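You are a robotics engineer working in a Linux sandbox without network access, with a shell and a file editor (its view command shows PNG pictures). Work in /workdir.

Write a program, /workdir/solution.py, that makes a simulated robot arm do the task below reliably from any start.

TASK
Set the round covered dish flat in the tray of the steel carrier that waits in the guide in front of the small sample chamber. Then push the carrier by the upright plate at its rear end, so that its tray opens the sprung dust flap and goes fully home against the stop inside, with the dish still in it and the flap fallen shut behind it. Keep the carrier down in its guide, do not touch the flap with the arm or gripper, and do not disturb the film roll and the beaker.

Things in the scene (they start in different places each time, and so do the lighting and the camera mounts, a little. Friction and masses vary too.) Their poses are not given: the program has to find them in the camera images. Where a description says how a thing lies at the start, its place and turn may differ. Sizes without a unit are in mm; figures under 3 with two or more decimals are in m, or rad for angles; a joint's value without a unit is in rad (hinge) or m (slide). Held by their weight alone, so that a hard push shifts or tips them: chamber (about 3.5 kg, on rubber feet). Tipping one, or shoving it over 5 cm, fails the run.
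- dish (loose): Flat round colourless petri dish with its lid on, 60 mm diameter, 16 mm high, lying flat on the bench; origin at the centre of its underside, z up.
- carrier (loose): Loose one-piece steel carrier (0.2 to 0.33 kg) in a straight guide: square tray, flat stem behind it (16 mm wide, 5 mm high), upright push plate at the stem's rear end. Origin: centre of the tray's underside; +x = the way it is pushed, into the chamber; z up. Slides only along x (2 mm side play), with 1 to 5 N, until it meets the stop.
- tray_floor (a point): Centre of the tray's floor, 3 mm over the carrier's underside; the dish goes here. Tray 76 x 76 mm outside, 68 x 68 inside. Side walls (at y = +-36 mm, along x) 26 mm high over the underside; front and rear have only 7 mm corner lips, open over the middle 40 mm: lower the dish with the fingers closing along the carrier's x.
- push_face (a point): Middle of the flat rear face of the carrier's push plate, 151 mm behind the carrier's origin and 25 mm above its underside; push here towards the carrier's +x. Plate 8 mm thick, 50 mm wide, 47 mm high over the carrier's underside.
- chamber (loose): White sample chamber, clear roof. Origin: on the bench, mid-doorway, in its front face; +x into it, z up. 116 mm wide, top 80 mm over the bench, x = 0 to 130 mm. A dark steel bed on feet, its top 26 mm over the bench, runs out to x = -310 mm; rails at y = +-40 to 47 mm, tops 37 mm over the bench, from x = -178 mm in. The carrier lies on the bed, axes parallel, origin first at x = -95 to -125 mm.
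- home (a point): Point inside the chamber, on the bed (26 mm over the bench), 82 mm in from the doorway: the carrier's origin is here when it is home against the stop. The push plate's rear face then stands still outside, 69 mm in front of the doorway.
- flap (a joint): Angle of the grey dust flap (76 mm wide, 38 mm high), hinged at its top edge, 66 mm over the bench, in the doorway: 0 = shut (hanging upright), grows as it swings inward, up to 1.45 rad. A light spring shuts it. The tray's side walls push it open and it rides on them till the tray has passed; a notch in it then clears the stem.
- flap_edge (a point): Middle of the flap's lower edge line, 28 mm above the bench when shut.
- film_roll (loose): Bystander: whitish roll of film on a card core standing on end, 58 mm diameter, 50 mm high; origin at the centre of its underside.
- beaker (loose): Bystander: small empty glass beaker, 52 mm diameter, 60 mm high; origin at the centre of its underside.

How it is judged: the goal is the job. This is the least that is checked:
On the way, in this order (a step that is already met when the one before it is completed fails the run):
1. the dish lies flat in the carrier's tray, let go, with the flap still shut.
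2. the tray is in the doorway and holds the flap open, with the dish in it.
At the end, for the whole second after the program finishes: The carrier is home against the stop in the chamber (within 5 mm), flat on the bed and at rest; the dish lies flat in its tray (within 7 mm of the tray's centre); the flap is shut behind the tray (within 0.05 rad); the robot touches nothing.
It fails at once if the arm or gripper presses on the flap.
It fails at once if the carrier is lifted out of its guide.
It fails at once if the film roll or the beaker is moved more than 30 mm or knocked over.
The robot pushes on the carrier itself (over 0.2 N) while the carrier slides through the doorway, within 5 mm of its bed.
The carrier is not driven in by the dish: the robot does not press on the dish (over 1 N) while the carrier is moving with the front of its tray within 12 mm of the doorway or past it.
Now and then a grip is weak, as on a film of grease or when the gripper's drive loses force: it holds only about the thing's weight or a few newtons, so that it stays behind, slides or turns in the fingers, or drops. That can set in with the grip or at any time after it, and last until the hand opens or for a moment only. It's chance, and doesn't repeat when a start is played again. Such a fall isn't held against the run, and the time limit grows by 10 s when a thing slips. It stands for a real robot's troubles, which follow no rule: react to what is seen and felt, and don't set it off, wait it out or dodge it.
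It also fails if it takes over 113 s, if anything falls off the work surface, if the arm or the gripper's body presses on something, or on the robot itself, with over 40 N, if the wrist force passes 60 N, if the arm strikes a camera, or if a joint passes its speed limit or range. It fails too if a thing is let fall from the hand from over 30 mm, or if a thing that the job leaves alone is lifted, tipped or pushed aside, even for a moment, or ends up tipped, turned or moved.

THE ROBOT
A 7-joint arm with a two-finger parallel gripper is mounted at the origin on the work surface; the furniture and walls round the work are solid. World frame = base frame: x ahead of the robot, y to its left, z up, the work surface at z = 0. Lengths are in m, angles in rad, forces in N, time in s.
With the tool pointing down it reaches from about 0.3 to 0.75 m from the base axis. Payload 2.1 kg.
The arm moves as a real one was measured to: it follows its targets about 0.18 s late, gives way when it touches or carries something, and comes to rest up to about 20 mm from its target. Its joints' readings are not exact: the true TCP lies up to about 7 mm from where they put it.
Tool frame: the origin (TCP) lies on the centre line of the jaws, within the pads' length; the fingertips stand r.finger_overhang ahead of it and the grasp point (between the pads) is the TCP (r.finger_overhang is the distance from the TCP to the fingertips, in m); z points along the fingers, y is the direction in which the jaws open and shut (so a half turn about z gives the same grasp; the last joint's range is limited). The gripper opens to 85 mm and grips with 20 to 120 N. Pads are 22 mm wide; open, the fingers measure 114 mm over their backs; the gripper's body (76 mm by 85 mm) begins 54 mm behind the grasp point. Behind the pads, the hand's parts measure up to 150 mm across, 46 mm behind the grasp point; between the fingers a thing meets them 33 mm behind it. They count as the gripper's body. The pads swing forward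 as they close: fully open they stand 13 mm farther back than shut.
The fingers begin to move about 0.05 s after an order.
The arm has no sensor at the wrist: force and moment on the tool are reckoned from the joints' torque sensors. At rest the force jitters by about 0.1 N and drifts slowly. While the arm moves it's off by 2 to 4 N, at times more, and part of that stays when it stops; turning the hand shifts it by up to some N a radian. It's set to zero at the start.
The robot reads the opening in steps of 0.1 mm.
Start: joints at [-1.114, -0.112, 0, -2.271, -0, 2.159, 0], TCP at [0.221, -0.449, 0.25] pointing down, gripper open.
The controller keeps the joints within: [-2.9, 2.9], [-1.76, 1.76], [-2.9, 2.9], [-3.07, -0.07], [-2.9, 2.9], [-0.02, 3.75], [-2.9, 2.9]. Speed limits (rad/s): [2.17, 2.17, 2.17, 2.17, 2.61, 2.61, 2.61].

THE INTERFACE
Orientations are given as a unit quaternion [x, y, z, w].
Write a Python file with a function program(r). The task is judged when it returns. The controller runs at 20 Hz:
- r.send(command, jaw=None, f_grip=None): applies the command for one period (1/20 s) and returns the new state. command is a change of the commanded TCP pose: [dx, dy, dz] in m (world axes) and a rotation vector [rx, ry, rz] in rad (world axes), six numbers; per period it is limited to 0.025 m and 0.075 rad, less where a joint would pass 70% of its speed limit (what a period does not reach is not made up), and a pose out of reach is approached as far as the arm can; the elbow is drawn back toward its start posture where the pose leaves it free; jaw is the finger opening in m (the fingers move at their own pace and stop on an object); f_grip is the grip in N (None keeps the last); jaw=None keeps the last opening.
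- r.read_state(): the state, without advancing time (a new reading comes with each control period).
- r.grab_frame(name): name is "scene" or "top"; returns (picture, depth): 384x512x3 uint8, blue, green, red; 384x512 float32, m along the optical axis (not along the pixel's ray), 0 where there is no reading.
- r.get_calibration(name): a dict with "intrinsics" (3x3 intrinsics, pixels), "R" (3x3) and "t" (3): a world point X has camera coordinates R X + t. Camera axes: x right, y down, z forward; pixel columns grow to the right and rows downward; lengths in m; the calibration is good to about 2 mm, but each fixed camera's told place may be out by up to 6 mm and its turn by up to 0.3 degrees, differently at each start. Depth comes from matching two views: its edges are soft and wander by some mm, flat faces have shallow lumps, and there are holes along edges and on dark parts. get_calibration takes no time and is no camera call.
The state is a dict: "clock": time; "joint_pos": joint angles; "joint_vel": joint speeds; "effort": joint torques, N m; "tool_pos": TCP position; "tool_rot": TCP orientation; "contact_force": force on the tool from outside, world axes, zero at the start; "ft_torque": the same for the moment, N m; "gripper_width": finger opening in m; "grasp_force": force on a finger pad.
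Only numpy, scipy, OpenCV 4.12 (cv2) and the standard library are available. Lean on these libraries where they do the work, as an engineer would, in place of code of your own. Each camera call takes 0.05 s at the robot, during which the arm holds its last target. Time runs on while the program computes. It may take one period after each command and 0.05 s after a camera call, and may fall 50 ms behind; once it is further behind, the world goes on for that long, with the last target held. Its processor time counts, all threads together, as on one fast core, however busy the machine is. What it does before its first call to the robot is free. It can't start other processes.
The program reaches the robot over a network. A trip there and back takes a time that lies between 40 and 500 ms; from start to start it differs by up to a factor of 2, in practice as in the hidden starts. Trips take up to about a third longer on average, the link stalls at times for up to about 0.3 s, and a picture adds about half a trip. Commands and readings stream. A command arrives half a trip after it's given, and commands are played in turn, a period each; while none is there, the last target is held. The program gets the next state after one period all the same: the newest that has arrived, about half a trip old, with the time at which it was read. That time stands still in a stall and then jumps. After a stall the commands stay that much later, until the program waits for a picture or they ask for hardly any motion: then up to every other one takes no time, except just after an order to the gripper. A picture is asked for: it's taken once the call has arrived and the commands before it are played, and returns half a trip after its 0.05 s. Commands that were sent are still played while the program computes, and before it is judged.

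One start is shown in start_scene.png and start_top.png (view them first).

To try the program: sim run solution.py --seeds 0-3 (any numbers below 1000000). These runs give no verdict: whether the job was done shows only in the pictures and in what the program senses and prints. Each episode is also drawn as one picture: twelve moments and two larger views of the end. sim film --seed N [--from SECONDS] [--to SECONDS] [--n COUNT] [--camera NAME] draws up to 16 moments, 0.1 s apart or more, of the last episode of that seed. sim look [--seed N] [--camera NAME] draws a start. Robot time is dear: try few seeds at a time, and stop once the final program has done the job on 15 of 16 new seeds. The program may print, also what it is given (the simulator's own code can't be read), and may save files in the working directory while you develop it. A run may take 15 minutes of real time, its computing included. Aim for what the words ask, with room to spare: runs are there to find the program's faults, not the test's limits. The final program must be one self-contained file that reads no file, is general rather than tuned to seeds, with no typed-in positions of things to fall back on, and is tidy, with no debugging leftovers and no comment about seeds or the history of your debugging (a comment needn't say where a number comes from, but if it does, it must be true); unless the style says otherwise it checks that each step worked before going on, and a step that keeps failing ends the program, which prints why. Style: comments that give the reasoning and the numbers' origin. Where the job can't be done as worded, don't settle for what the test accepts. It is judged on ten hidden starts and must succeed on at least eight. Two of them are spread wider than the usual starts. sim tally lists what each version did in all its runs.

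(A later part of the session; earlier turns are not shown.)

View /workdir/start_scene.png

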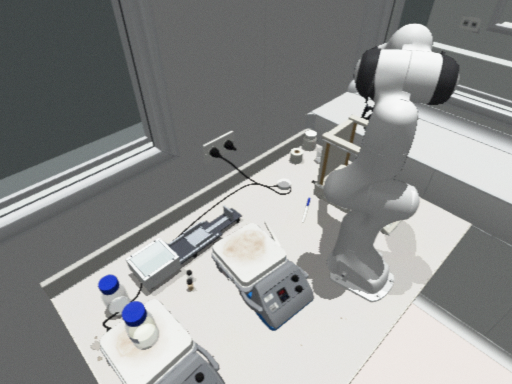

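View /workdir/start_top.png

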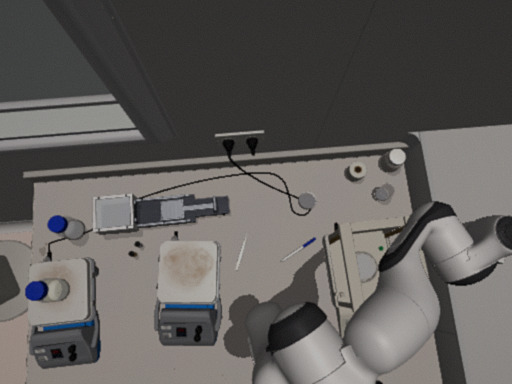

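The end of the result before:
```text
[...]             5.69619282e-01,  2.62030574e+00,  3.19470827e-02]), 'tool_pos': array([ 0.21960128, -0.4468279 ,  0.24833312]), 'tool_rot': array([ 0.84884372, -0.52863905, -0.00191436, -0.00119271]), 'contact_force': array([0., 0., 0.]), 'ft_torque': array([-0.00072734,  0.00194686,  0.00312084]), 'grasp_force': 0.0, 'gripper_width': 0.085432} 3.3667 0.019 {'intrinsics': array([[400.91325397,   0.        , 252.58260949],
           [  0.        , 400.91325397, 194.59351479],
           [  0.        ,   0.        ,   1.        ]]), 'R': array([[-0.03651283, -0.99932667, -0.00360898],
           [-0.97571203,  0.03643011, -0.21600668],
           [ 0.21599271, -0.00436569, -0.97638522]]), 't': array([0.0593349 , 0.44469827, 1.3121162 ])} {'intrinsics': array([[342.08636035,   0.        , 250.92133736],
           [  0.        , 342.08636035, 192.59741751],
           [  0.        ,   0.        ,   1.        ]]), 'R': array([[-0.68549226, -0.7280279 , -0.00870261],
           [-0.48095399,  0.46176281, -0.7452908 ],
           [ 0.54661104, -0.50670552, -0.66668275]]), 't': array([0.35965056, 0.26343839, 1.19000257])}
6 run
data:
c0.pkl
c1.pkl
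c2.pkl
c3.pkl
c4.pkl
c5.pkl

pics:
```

```bash
cd /workdir; cat > v.py <<'E'
import numpy as np, pickle, cv2
def cloud(d,c):
    K=c['intrinsics'];v,u=np.mgrid[:384,:512]
    P=np.stack([(u-K[0,2])/K[0,0]*d,(v-K[1,2])/K[1,1]*d,d],-1)
    return (P-c['t'])@c['R']
if __name__=='__main__':
  rows=[];rows2=[]
  for k in range(6):
    o=pickle.load(open(f'data/c{k}.pkl','rb'))
    for n,(a,b,c,d),R in (('top',(130,280,50,440),rows),('scene',(110,310,90,350),rows2)):
        im=np.mean([f[0] for f in o[n]],0).astype(np.uint8)
        D=np.array([f[1] for f in o[n]]);m=(D>0).sum(0);dd=D.sum(0)/np.maximum(m,1)
        z=cloud(dd,o[n+'_cal'])[...,2]
        zc=cv2.applyColorMap(np.clip((z+.01)/.1*255,0,255).astype(np.uint8),cv2.COLORMAP_TURBO);zc[m==0]=0
        R.append(cv2.resize(np.hstack([im[a:b,c:d],zc[a:b,c:d]]),None,fx=2.5,fy=2.5,interpolation=cv2.INTER_CUBIC))
        if k==0:print(np.std(D[:,230:260,250:300],0).mean(),np.std([f[0][230:260,250:300] for f in o[n]],0).mean())
  cv2.imwrite('a.png',np.vstack(rows[:3]));cv2.imwrite('b.png',np.vstack(rows[3:]));cv2.imwrite('c.png',np.vstack(rows2[:3]))
E
python3 v.py
```

View /workdir/a.png

View /workdir/b.png

View /workdir/c.png

```text
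0.014500531 1.187963080128422
0.026045749 1.2056243427694515
```

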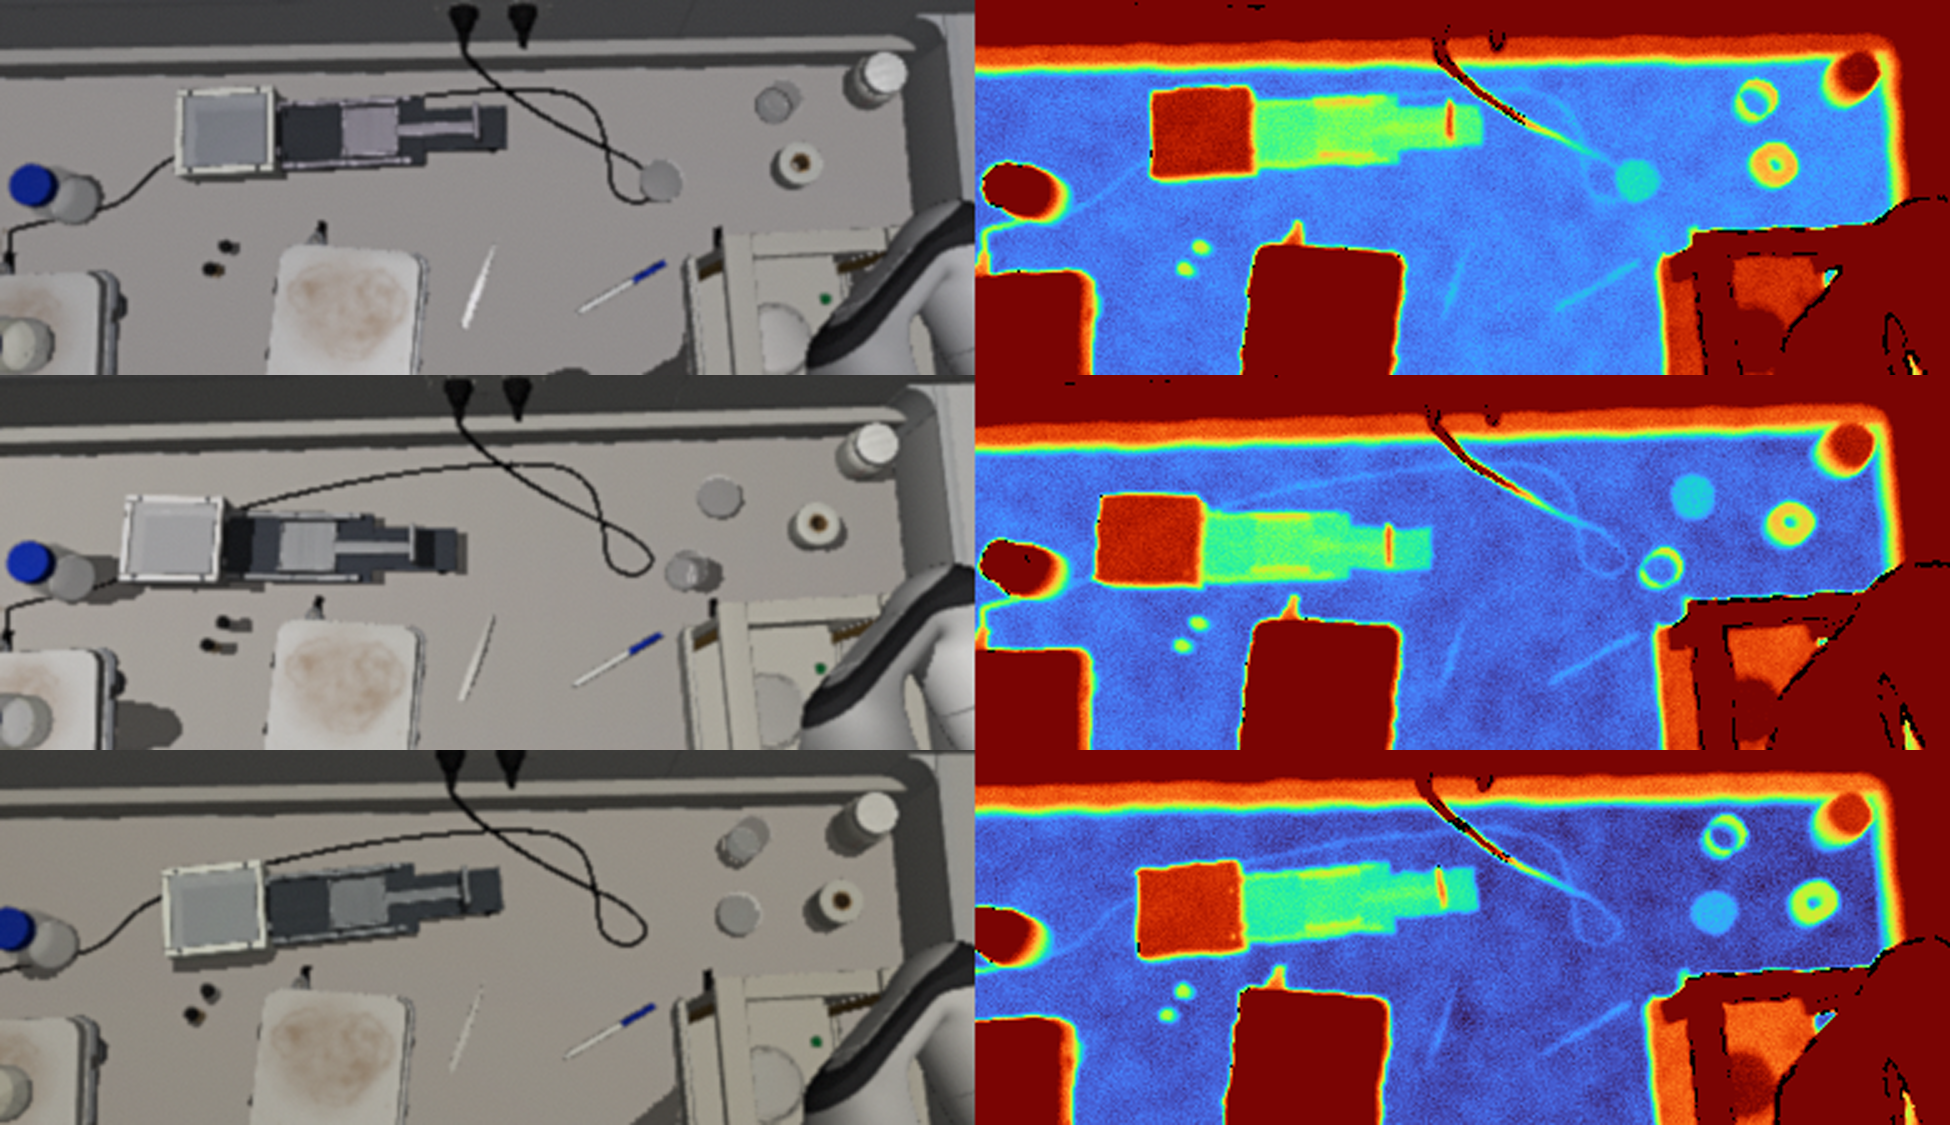

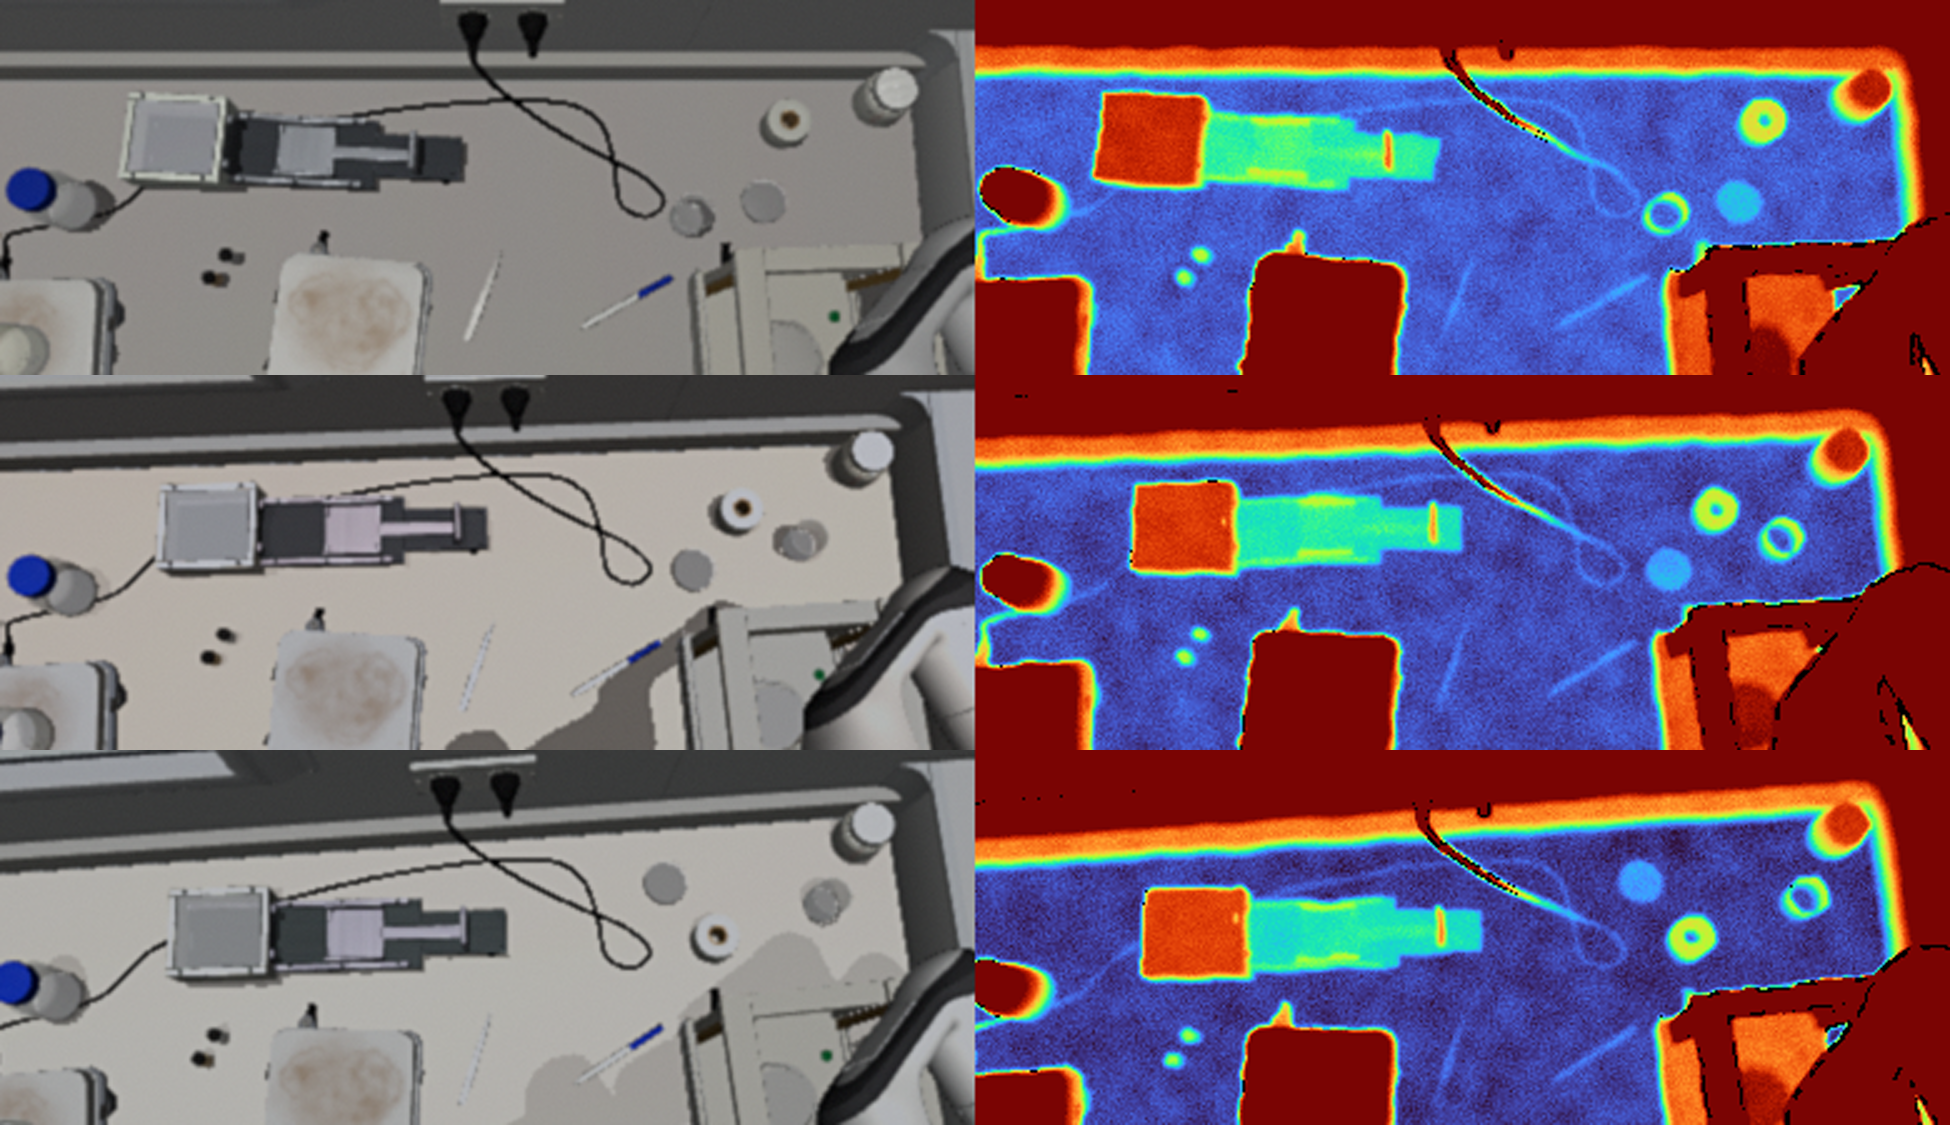

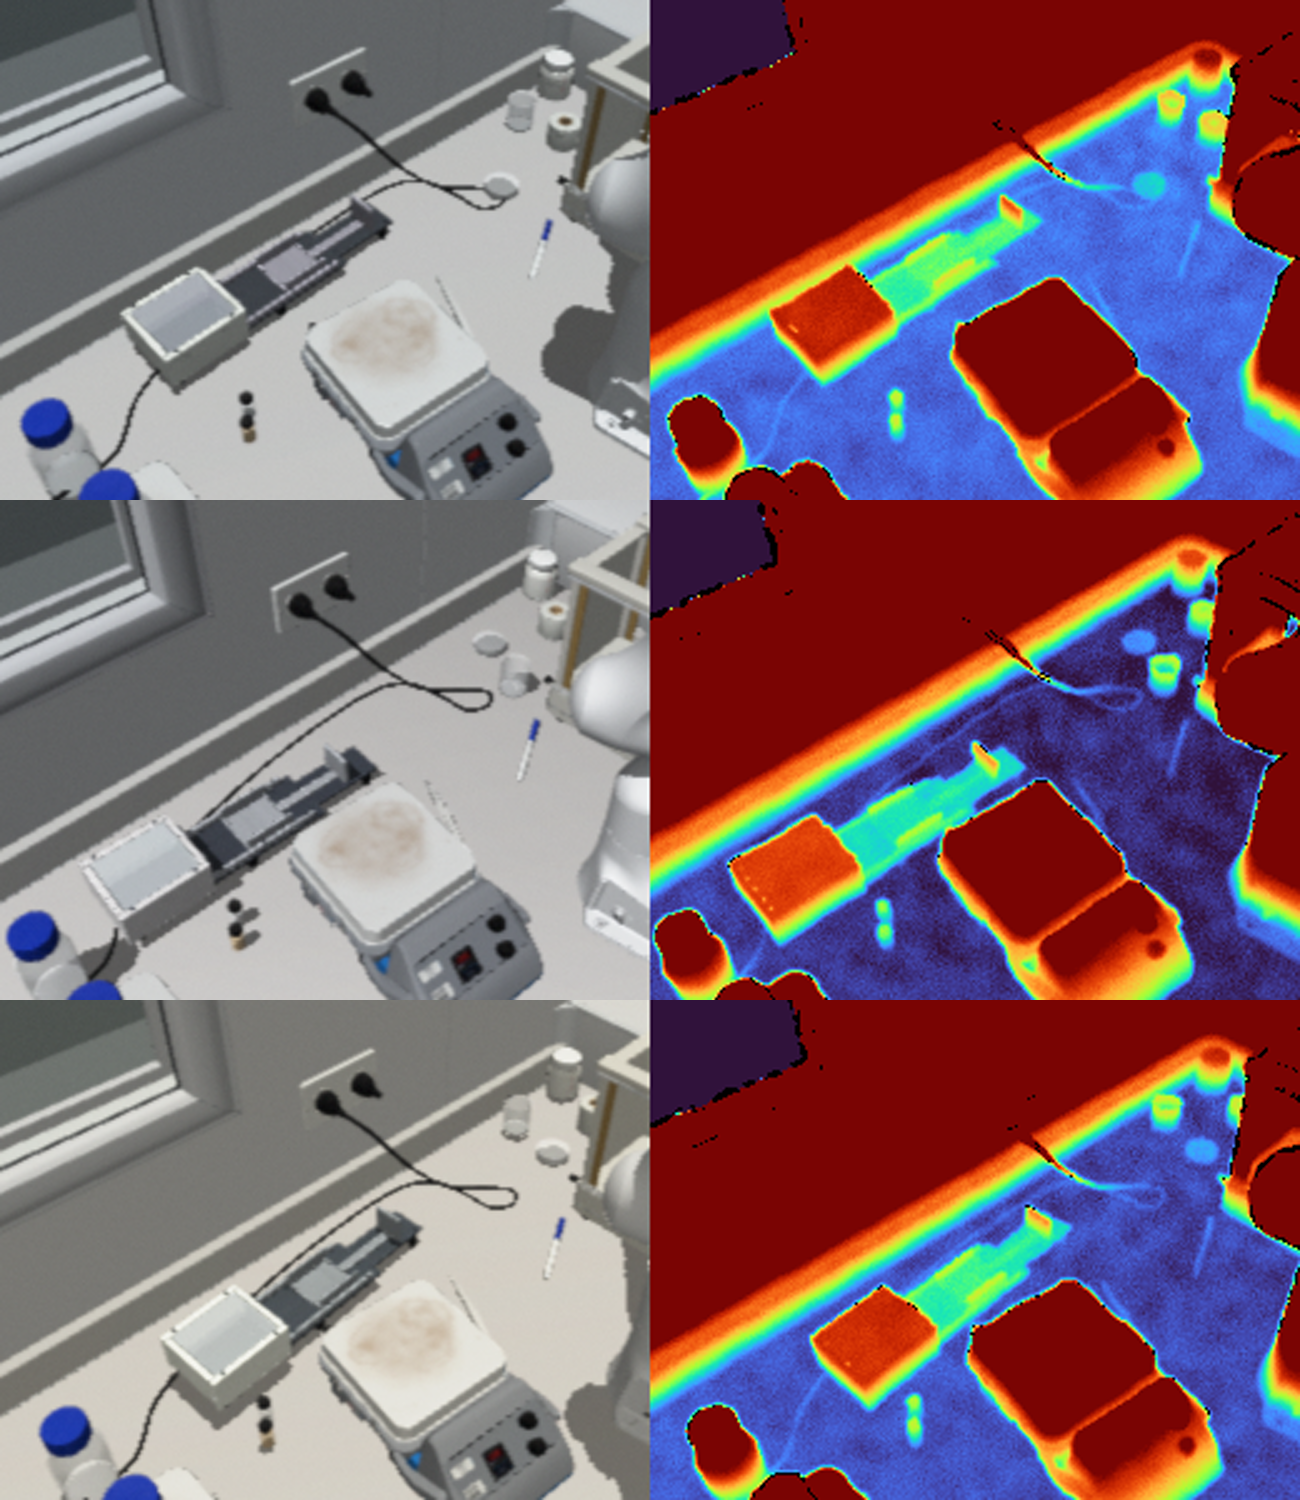

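```bash
cd /workdir; cat > v2.py <<'E'
from v import *
o=pickle.load(open('data/c0.pkl','rb'))
res=0.002
H=np.full((600,800),-1.);
for n in ('top','scene'):
    c=o[n+'_cal'];print(n,-c['R'].T@c['t'])
    D=np.array([f[1] for f in o[n]]);m=(D>0).sum(0);dd=D.sum(0)/np.maximum(m,1)
    P=cloud(dd,c)[m==4]
    i=((0.9-P[:,0])/res).astype(int);j=((0.8-P[:,1])/res).astype(int)
    k=(i>=0)&(i<600)&(j>=0)&(j<800)&(P[:,2]<.6)
    np.maximum.at(H,(i[k],j[k]),P[k,2])
H=cv2.dilate(H,np.ones((2,2)))
im=cv2.applyColorMap(np.clip(H/.4*255,0,255).astype(np.uint8),cv2.COLORMAP_TURBO);im[H==-1]=0
im=cv2.resize(im,None,fx=2,fy=2,interpolation=0)
for x in np.arange(-.2,.9,.1):
    i=int((0.9-x)*1000);cv2.line(im,(0,i),(1600,i),(128,128,128));cv2.putText(im,'%.1f'%x,(0,i),0,.5,(255,255,255))
for y in np.arange(-.7,.8,.1):
    j=int((0.8-y)*1000);cv2.line(im,(j,0),(j,1200),(128,128,128));cv2.putText(im,'%.1f'%y,(j,15),0,.5,(255,255,255))
cv2.imwrite('a.png',im)
E
python3 v2.py; sim look --seed 1 --camera scene; sim film --seed 1; ls pics
```

View /workdir/a.png

```text
top [0.17756944 0.04248089 1.37458273]
scene [-0.27924384  0.72688685  1.00441149]
picture: /workdir/pics/look_1.png
picture: /workdir/pics/part_0_1.png
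look_1.png
part_0_1.png
```

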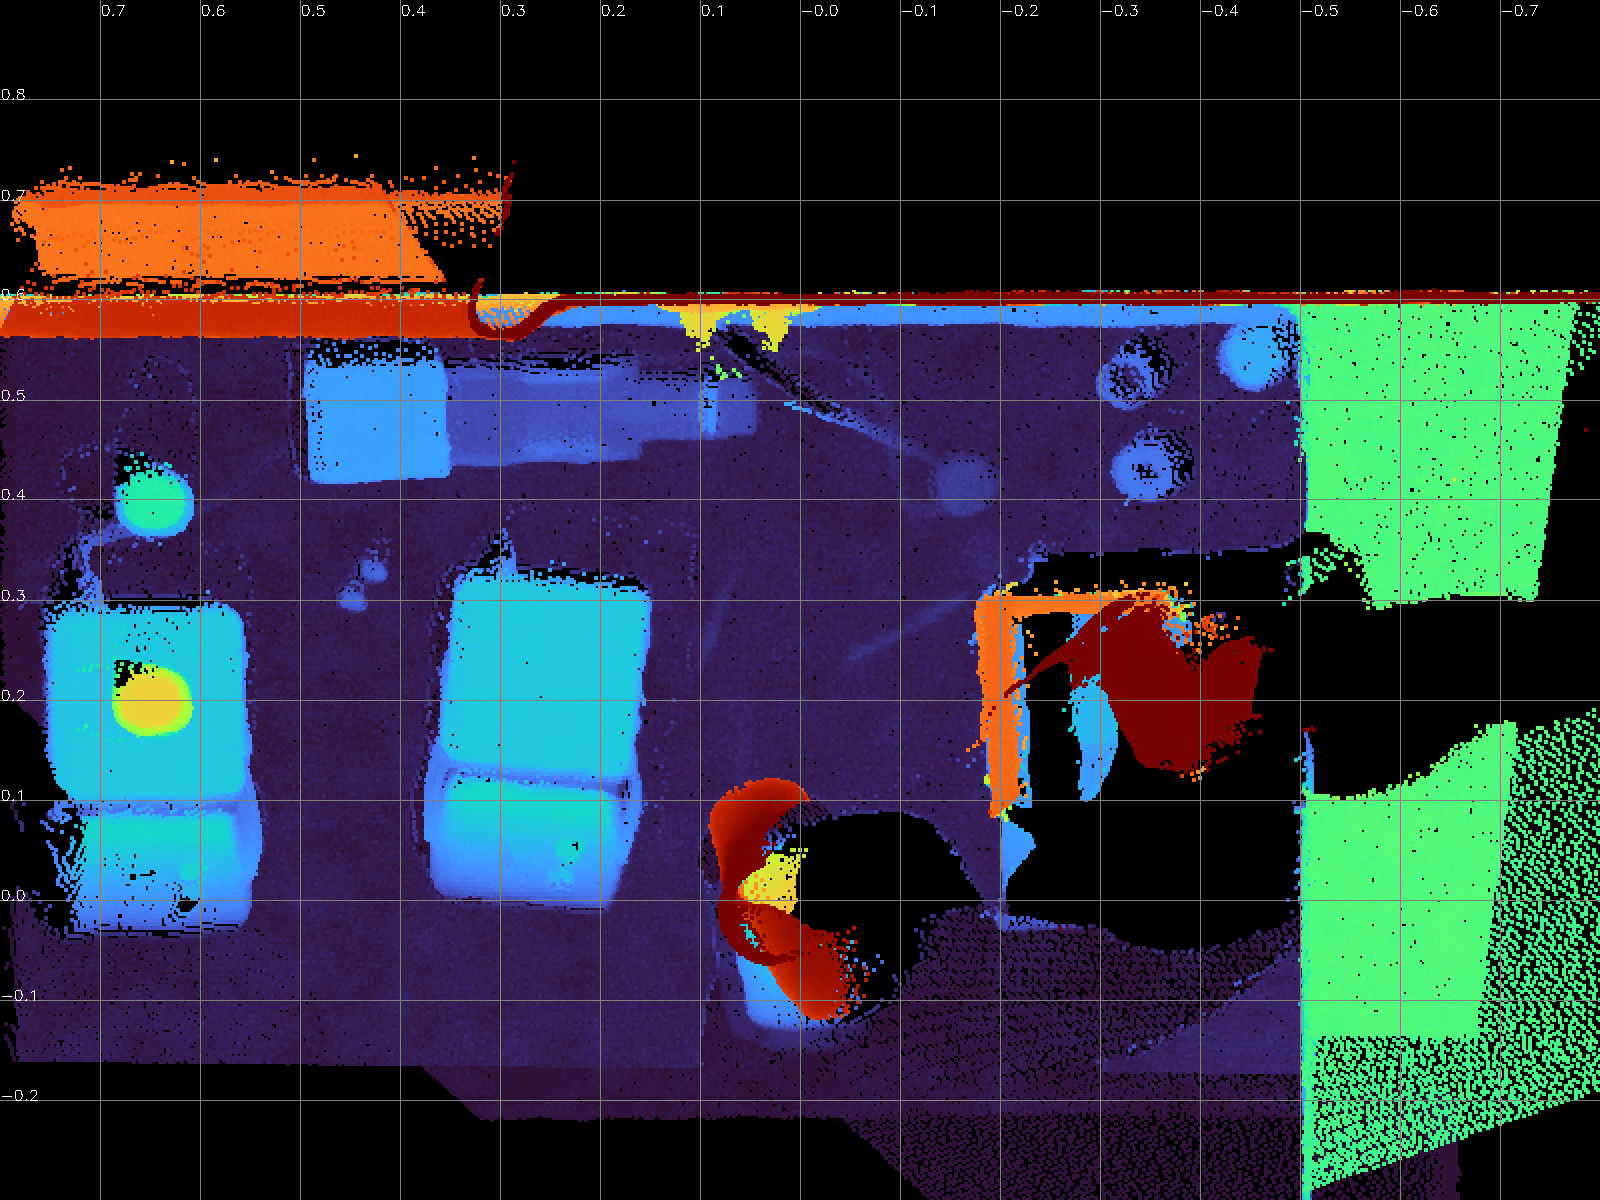

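```bash
cd /workdir; cat > v3.py <<'E'
from v import *
from scipy.spatial.transform import Rotation as Ro
def level(o,n):
    c=o[n+'_cal']
    D=np.array([f[1] for f in o[n]]);m=(D>0).sum(0);dd=D.sum(0)/np.maximum(m,1)
    P=cloud(dd,c);Q=P[(m>2)&(abs(P[...,2])<.025)&(P[...,0]<.56)&(P[...,0]>0)&(P[...,1]>-.48)&(P[...,1]<.75)]
    A=np.c_[Q[:,:2],np.ones(len(Q))];k=np.ones(len(Q),bool)
    for t in (.01,.006,.004,.004):
        w=np.linalg.lstsq(A[k],Q[k,2],rcond=None)[0];k=abs(A@w-Q[:,2])<t
    print(n,np.degrees(w[:2]).round(2),(w@[.45,0,1]*1e3).round(1),(A@w-Q[:,2])[k].std())
    return w,P
rows=[]
for k in range(6):
    o=pickle.load(open(f'data/c{k}.pkl','rb'));row=[]
    for n in ('top','scene'):
        w,P=level(o,n);c=o[n+'_cal']
        x,y=np.mgrid[.57:.37:-.0006,.56:-.0:-.0006]
        X=np.stack([x,y,w[0]*x+w[1]*y+w[2]+.029],-1)@c['R'].T+c['t'];X=X@c['intrinsics'].T
        uv=(X[...,:2]/X[...,2:]).astype('f4')
        row.append(cv2.remap(np.mean([f[0] for f in o[n]],0).astype('u1'),uv,None,cv2.INTER_CUBIC))
    rows.append(np.hstack(row))
cv2.imwrite('a.png',np.vstack(rows))
E
python3 v3.py
```

View /workdir/a.png

View /workdir/pics/look_1.png

View /workdir/pics/part_0_1.png

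```text
top [-0.09 -0.21] 6.3 0.001668880972097989
scene [ 0.2  -0.14] 3.5 0.0015133966692505003
top [0.13 0.12] 2.3 0.0017417364840805393
scene [0.11 0.24] -6.4 0.0015364251747048009
top [-0.1   0.21] -1.2 0.0016748811264663357
scene [0.11 0.19] -2.1 0.0015011568165865252
top [-0.06 -0.  ] 0.3 0.0016725232501354395
scene [-0.09  0.23] -1.8 0.0014896575521097118
top [-0.04 -0.01] -2.2 0.0016962230924113763
scene [-0.03 -0.12] 4.0 0.0014740312070541828
top [-0.12  0.01] -4.5 0.0016554304356944263
scene [-0.07 -0.06] 3.5 0.0015423967483207564
```

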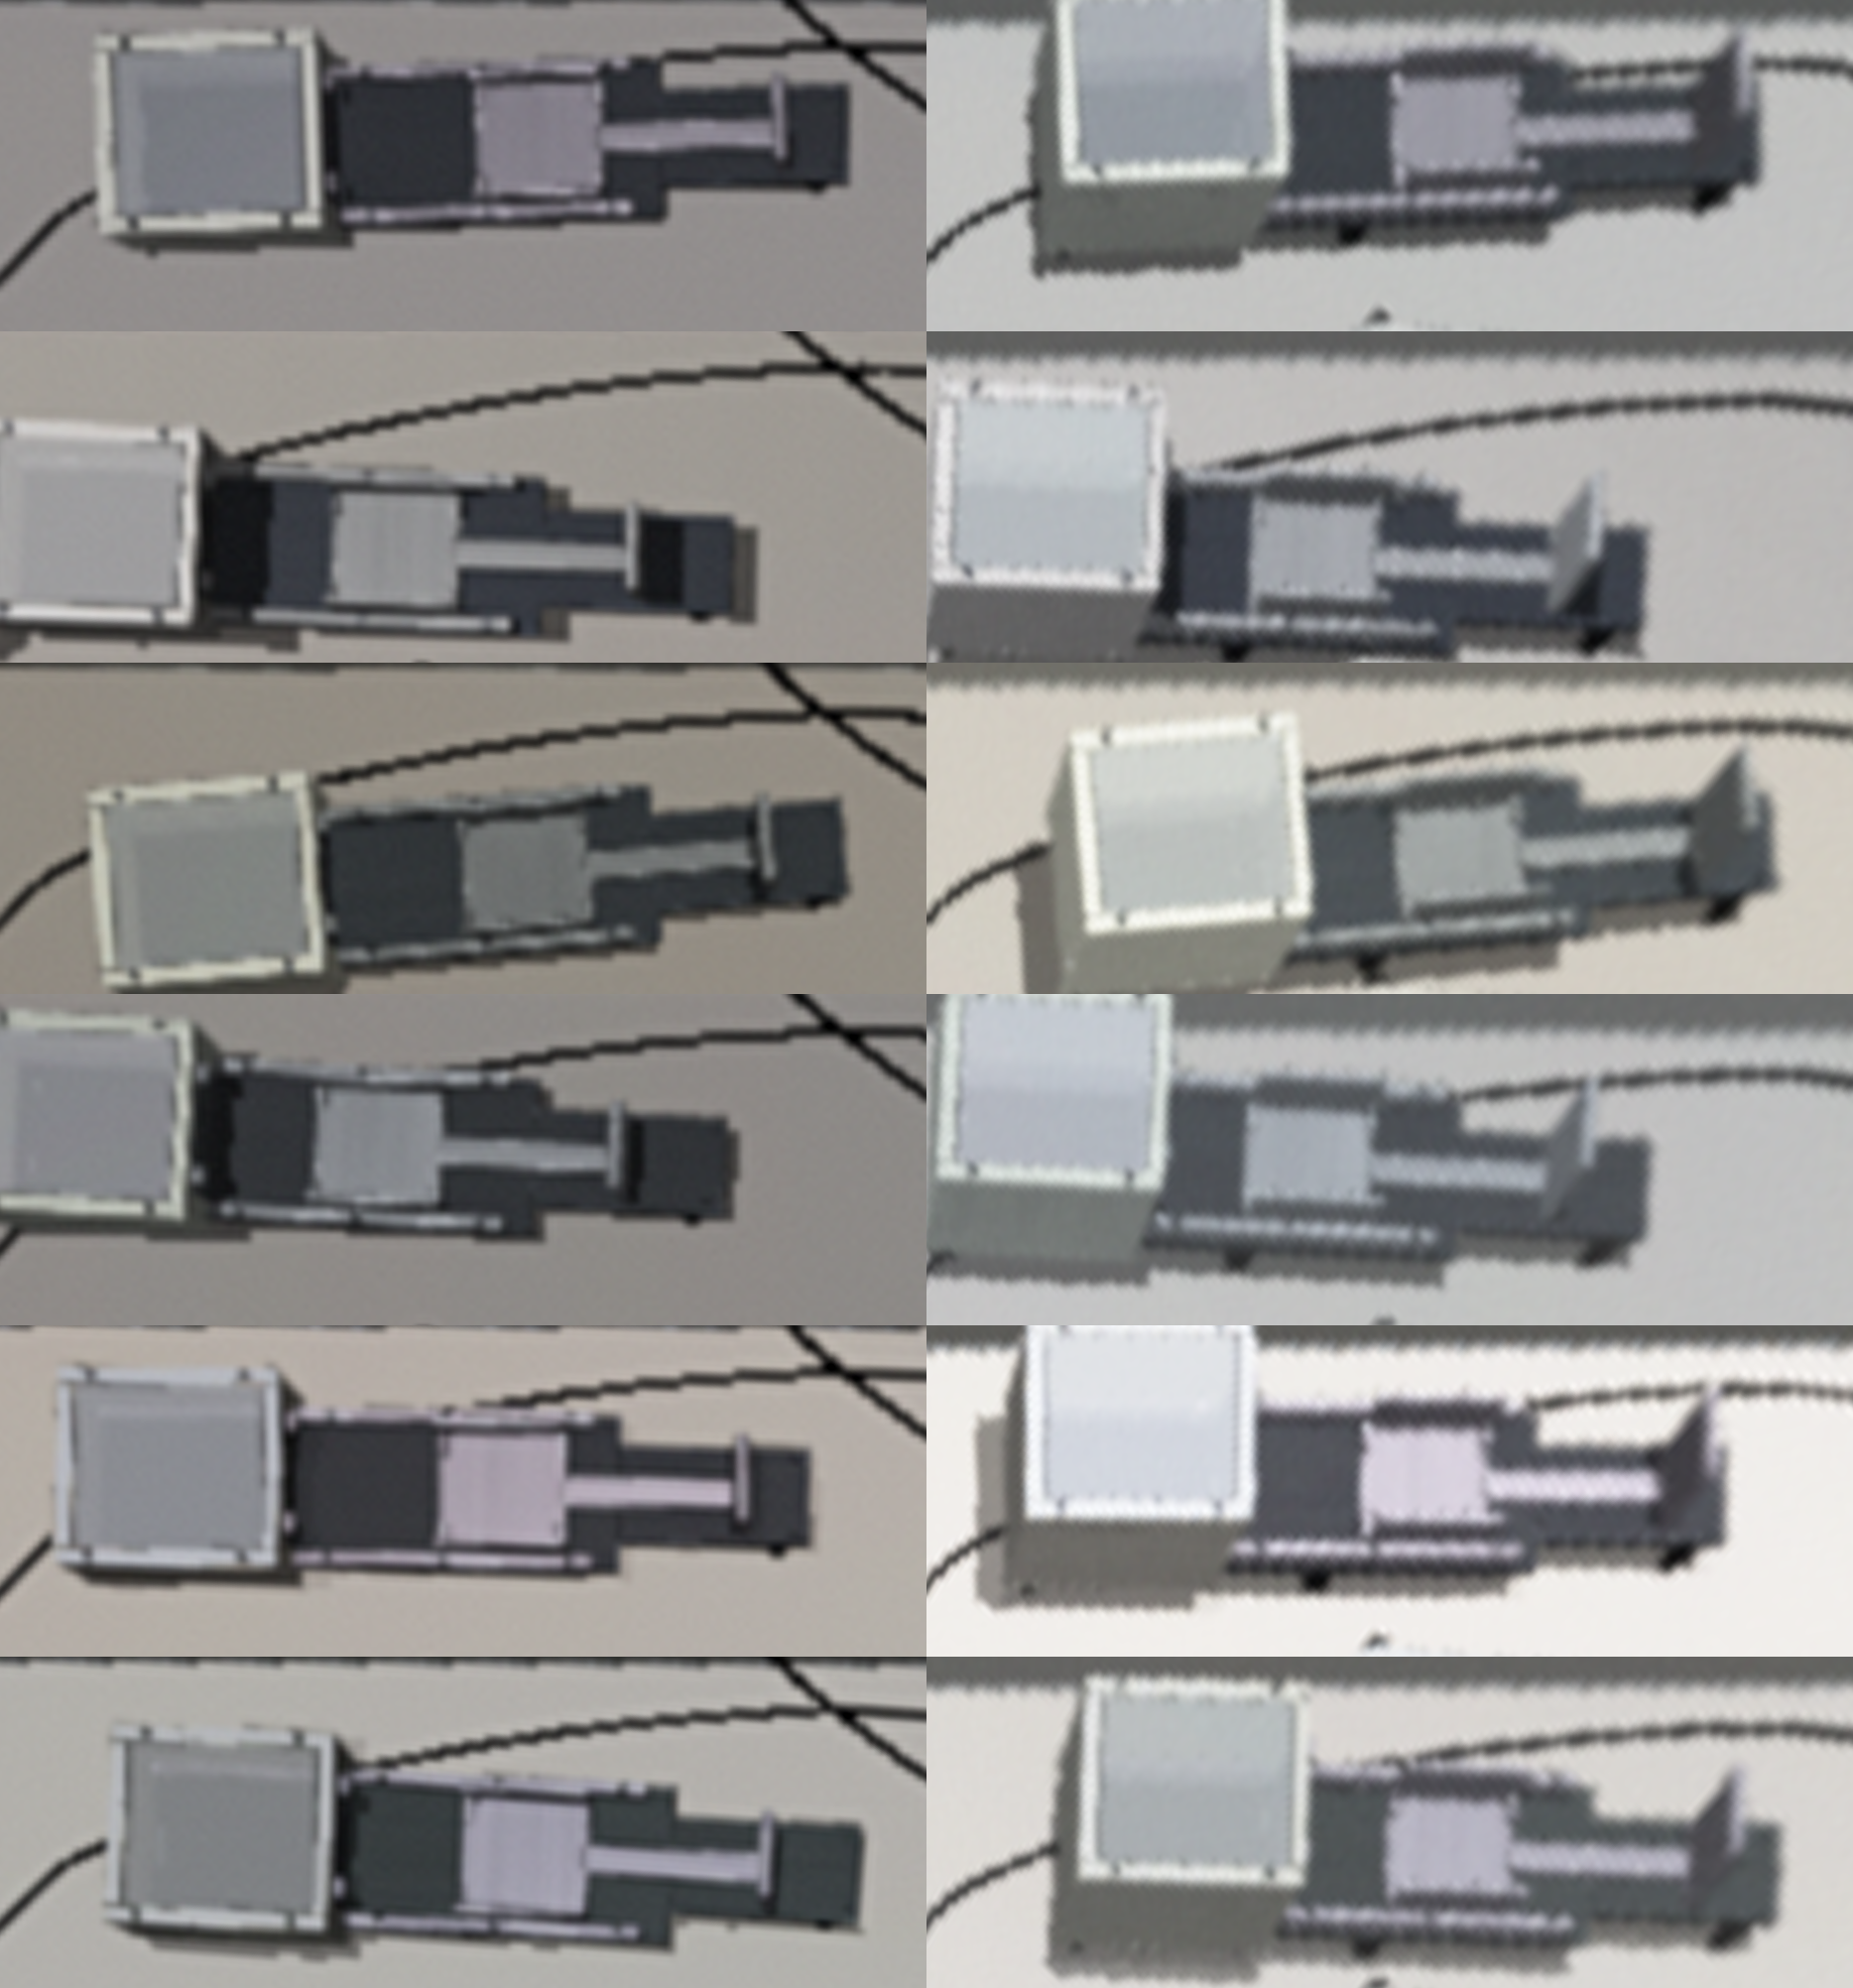

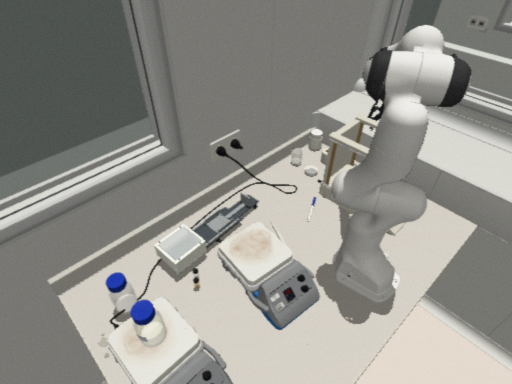

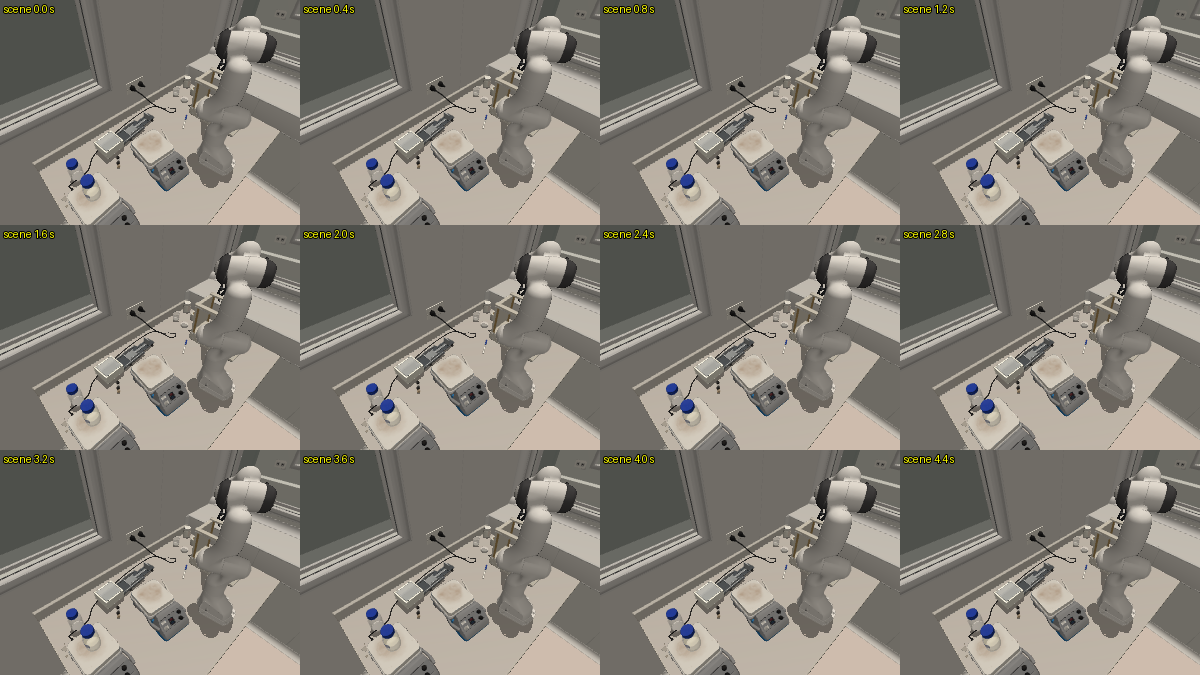

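```bash
cd /workdir; cat > kin.py <<'E'
import numpy as np
from scipy.spatial.transform import Rotation as Ro
DH=[(0,.333,0),(0,0,-1),(0,.316,1),(.0825,0,1),(-.0825,.384,-1),(0,0,1),(.088,0,1)]
def fk(q):
    T=np.eye(4);o=[]
    for (a,d,s),t in zip(DH,q):
        A=np.eye(4);A[:3,:3]=Ro.from_euler('XZ',[s*np.pi/2,t]).as_matrix();A[:3,3]=[a,-s*d,d*(s==0)]
        T=T@A;o.append(T)
    return o
if __name__=='__main__':
    o=fk([-1.114,-0.11253,0,-2.2762,0,2.15916,0])
    for T in o:print(T[:3,3].round(4))
    print(o[-1][:3,:3].T@(np.array([0.21960133, -0.44682871,  0.24833414])-o[-1][:3,3]))
E
python3 kin.py
cat > v4.py <<'E'
from v import *
for k in range(6):
    o=pickle.load(open(f'data/c{k}.pkl','rb'))
    P=np.vstack([cloud(o[n][0][1],o[n+'_cal'])[o[n][0][1]>0] for n in ('top','scene')])
    Q=P[(P[:,2]>.28)&(P[:,2]<.35)&(P[:,0]>.1)&(P[:,0]<.4)&(P[:,1]<-.1)&(P[:,1]>-.42)]
    print(np.percentile(Q,[1,50,99],axis=0).round(3).tolist())
    Q=P[(P[:,2]>.15)&(P[:,2]<.3)&(P[:,0]>.45)&(P[:,0]<.585)&(P[:,1]<.2)&(P[:,1]>-.1)]
    print('  plug',np.percentile(Q,[1,50,99],axis=0).round(3).tolist())
E
python3 v4.py
```

```text
[0.    0.    0.333]
[0.    0.    0.333]
[-0.0157  0.0318  0.647 ]
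[ 0.0205 -0.0417  0.6563]
[ 0.1813 -0.3689  0.5101]
[ 0.1813 -0.3689  0.5101]
[ 0.2201 -0.4479  0.5097]
[-3.51085541e-07 -5.89953861e-07  2.61398879e-01]
[[0.105, -0.406, 0.282], [0.25, -0.209, 0.309], [0.312, -0.177, 0.337]]
  plug [[0.526, 0.012, 0.161], [0.571, 0.084, 0.235], [0.585, 0.115, 0.25]]
[[0.108, -0.407, 0.281], [0.25, -0.204, 0.303], [0.311, -0.175, 0.334]]
  plug [[0.524, 0.012, 0.153], [0.572, 0.088, 0.226], [0.585, 0.122, 0.247]]
[[0.105, -0.411, 0.282], [0.253, -0.199, 0.301], [0.307, -0.174, 0.334]]
  plug [[0.523, 0.014, 0.155], [0.569, 0.084, 0.228], [0.585, 0.123, 0.244]]
[[0.104, -0.409, 0.282], [0.253, -0.203, 0.304], [0.308, -0.179, 0.331]]
  plug [[0.519, -0.001, 0.153], [0.572, 0.068, 0.226], [0.585, 0.115, 0.261]]
[[0.107, -0.412, 0.282], [0.256, -0.204, 0.304], [0.314, -0.176, 0.341]]
  plug [[0.521, 0.015, 0.156], [0.57, 0.082, 0.227], [0.585, 0.117, 0.243]]
[[0.104, -0.41, 0.281], [0.248, -0.203, 0.302], [0.308, -0.175, 0.337]]
  plug [[0.522, -0.001, 0.159], [0.571, 0.082, 0.23], [0.585, 0.12, 0.255]]
```

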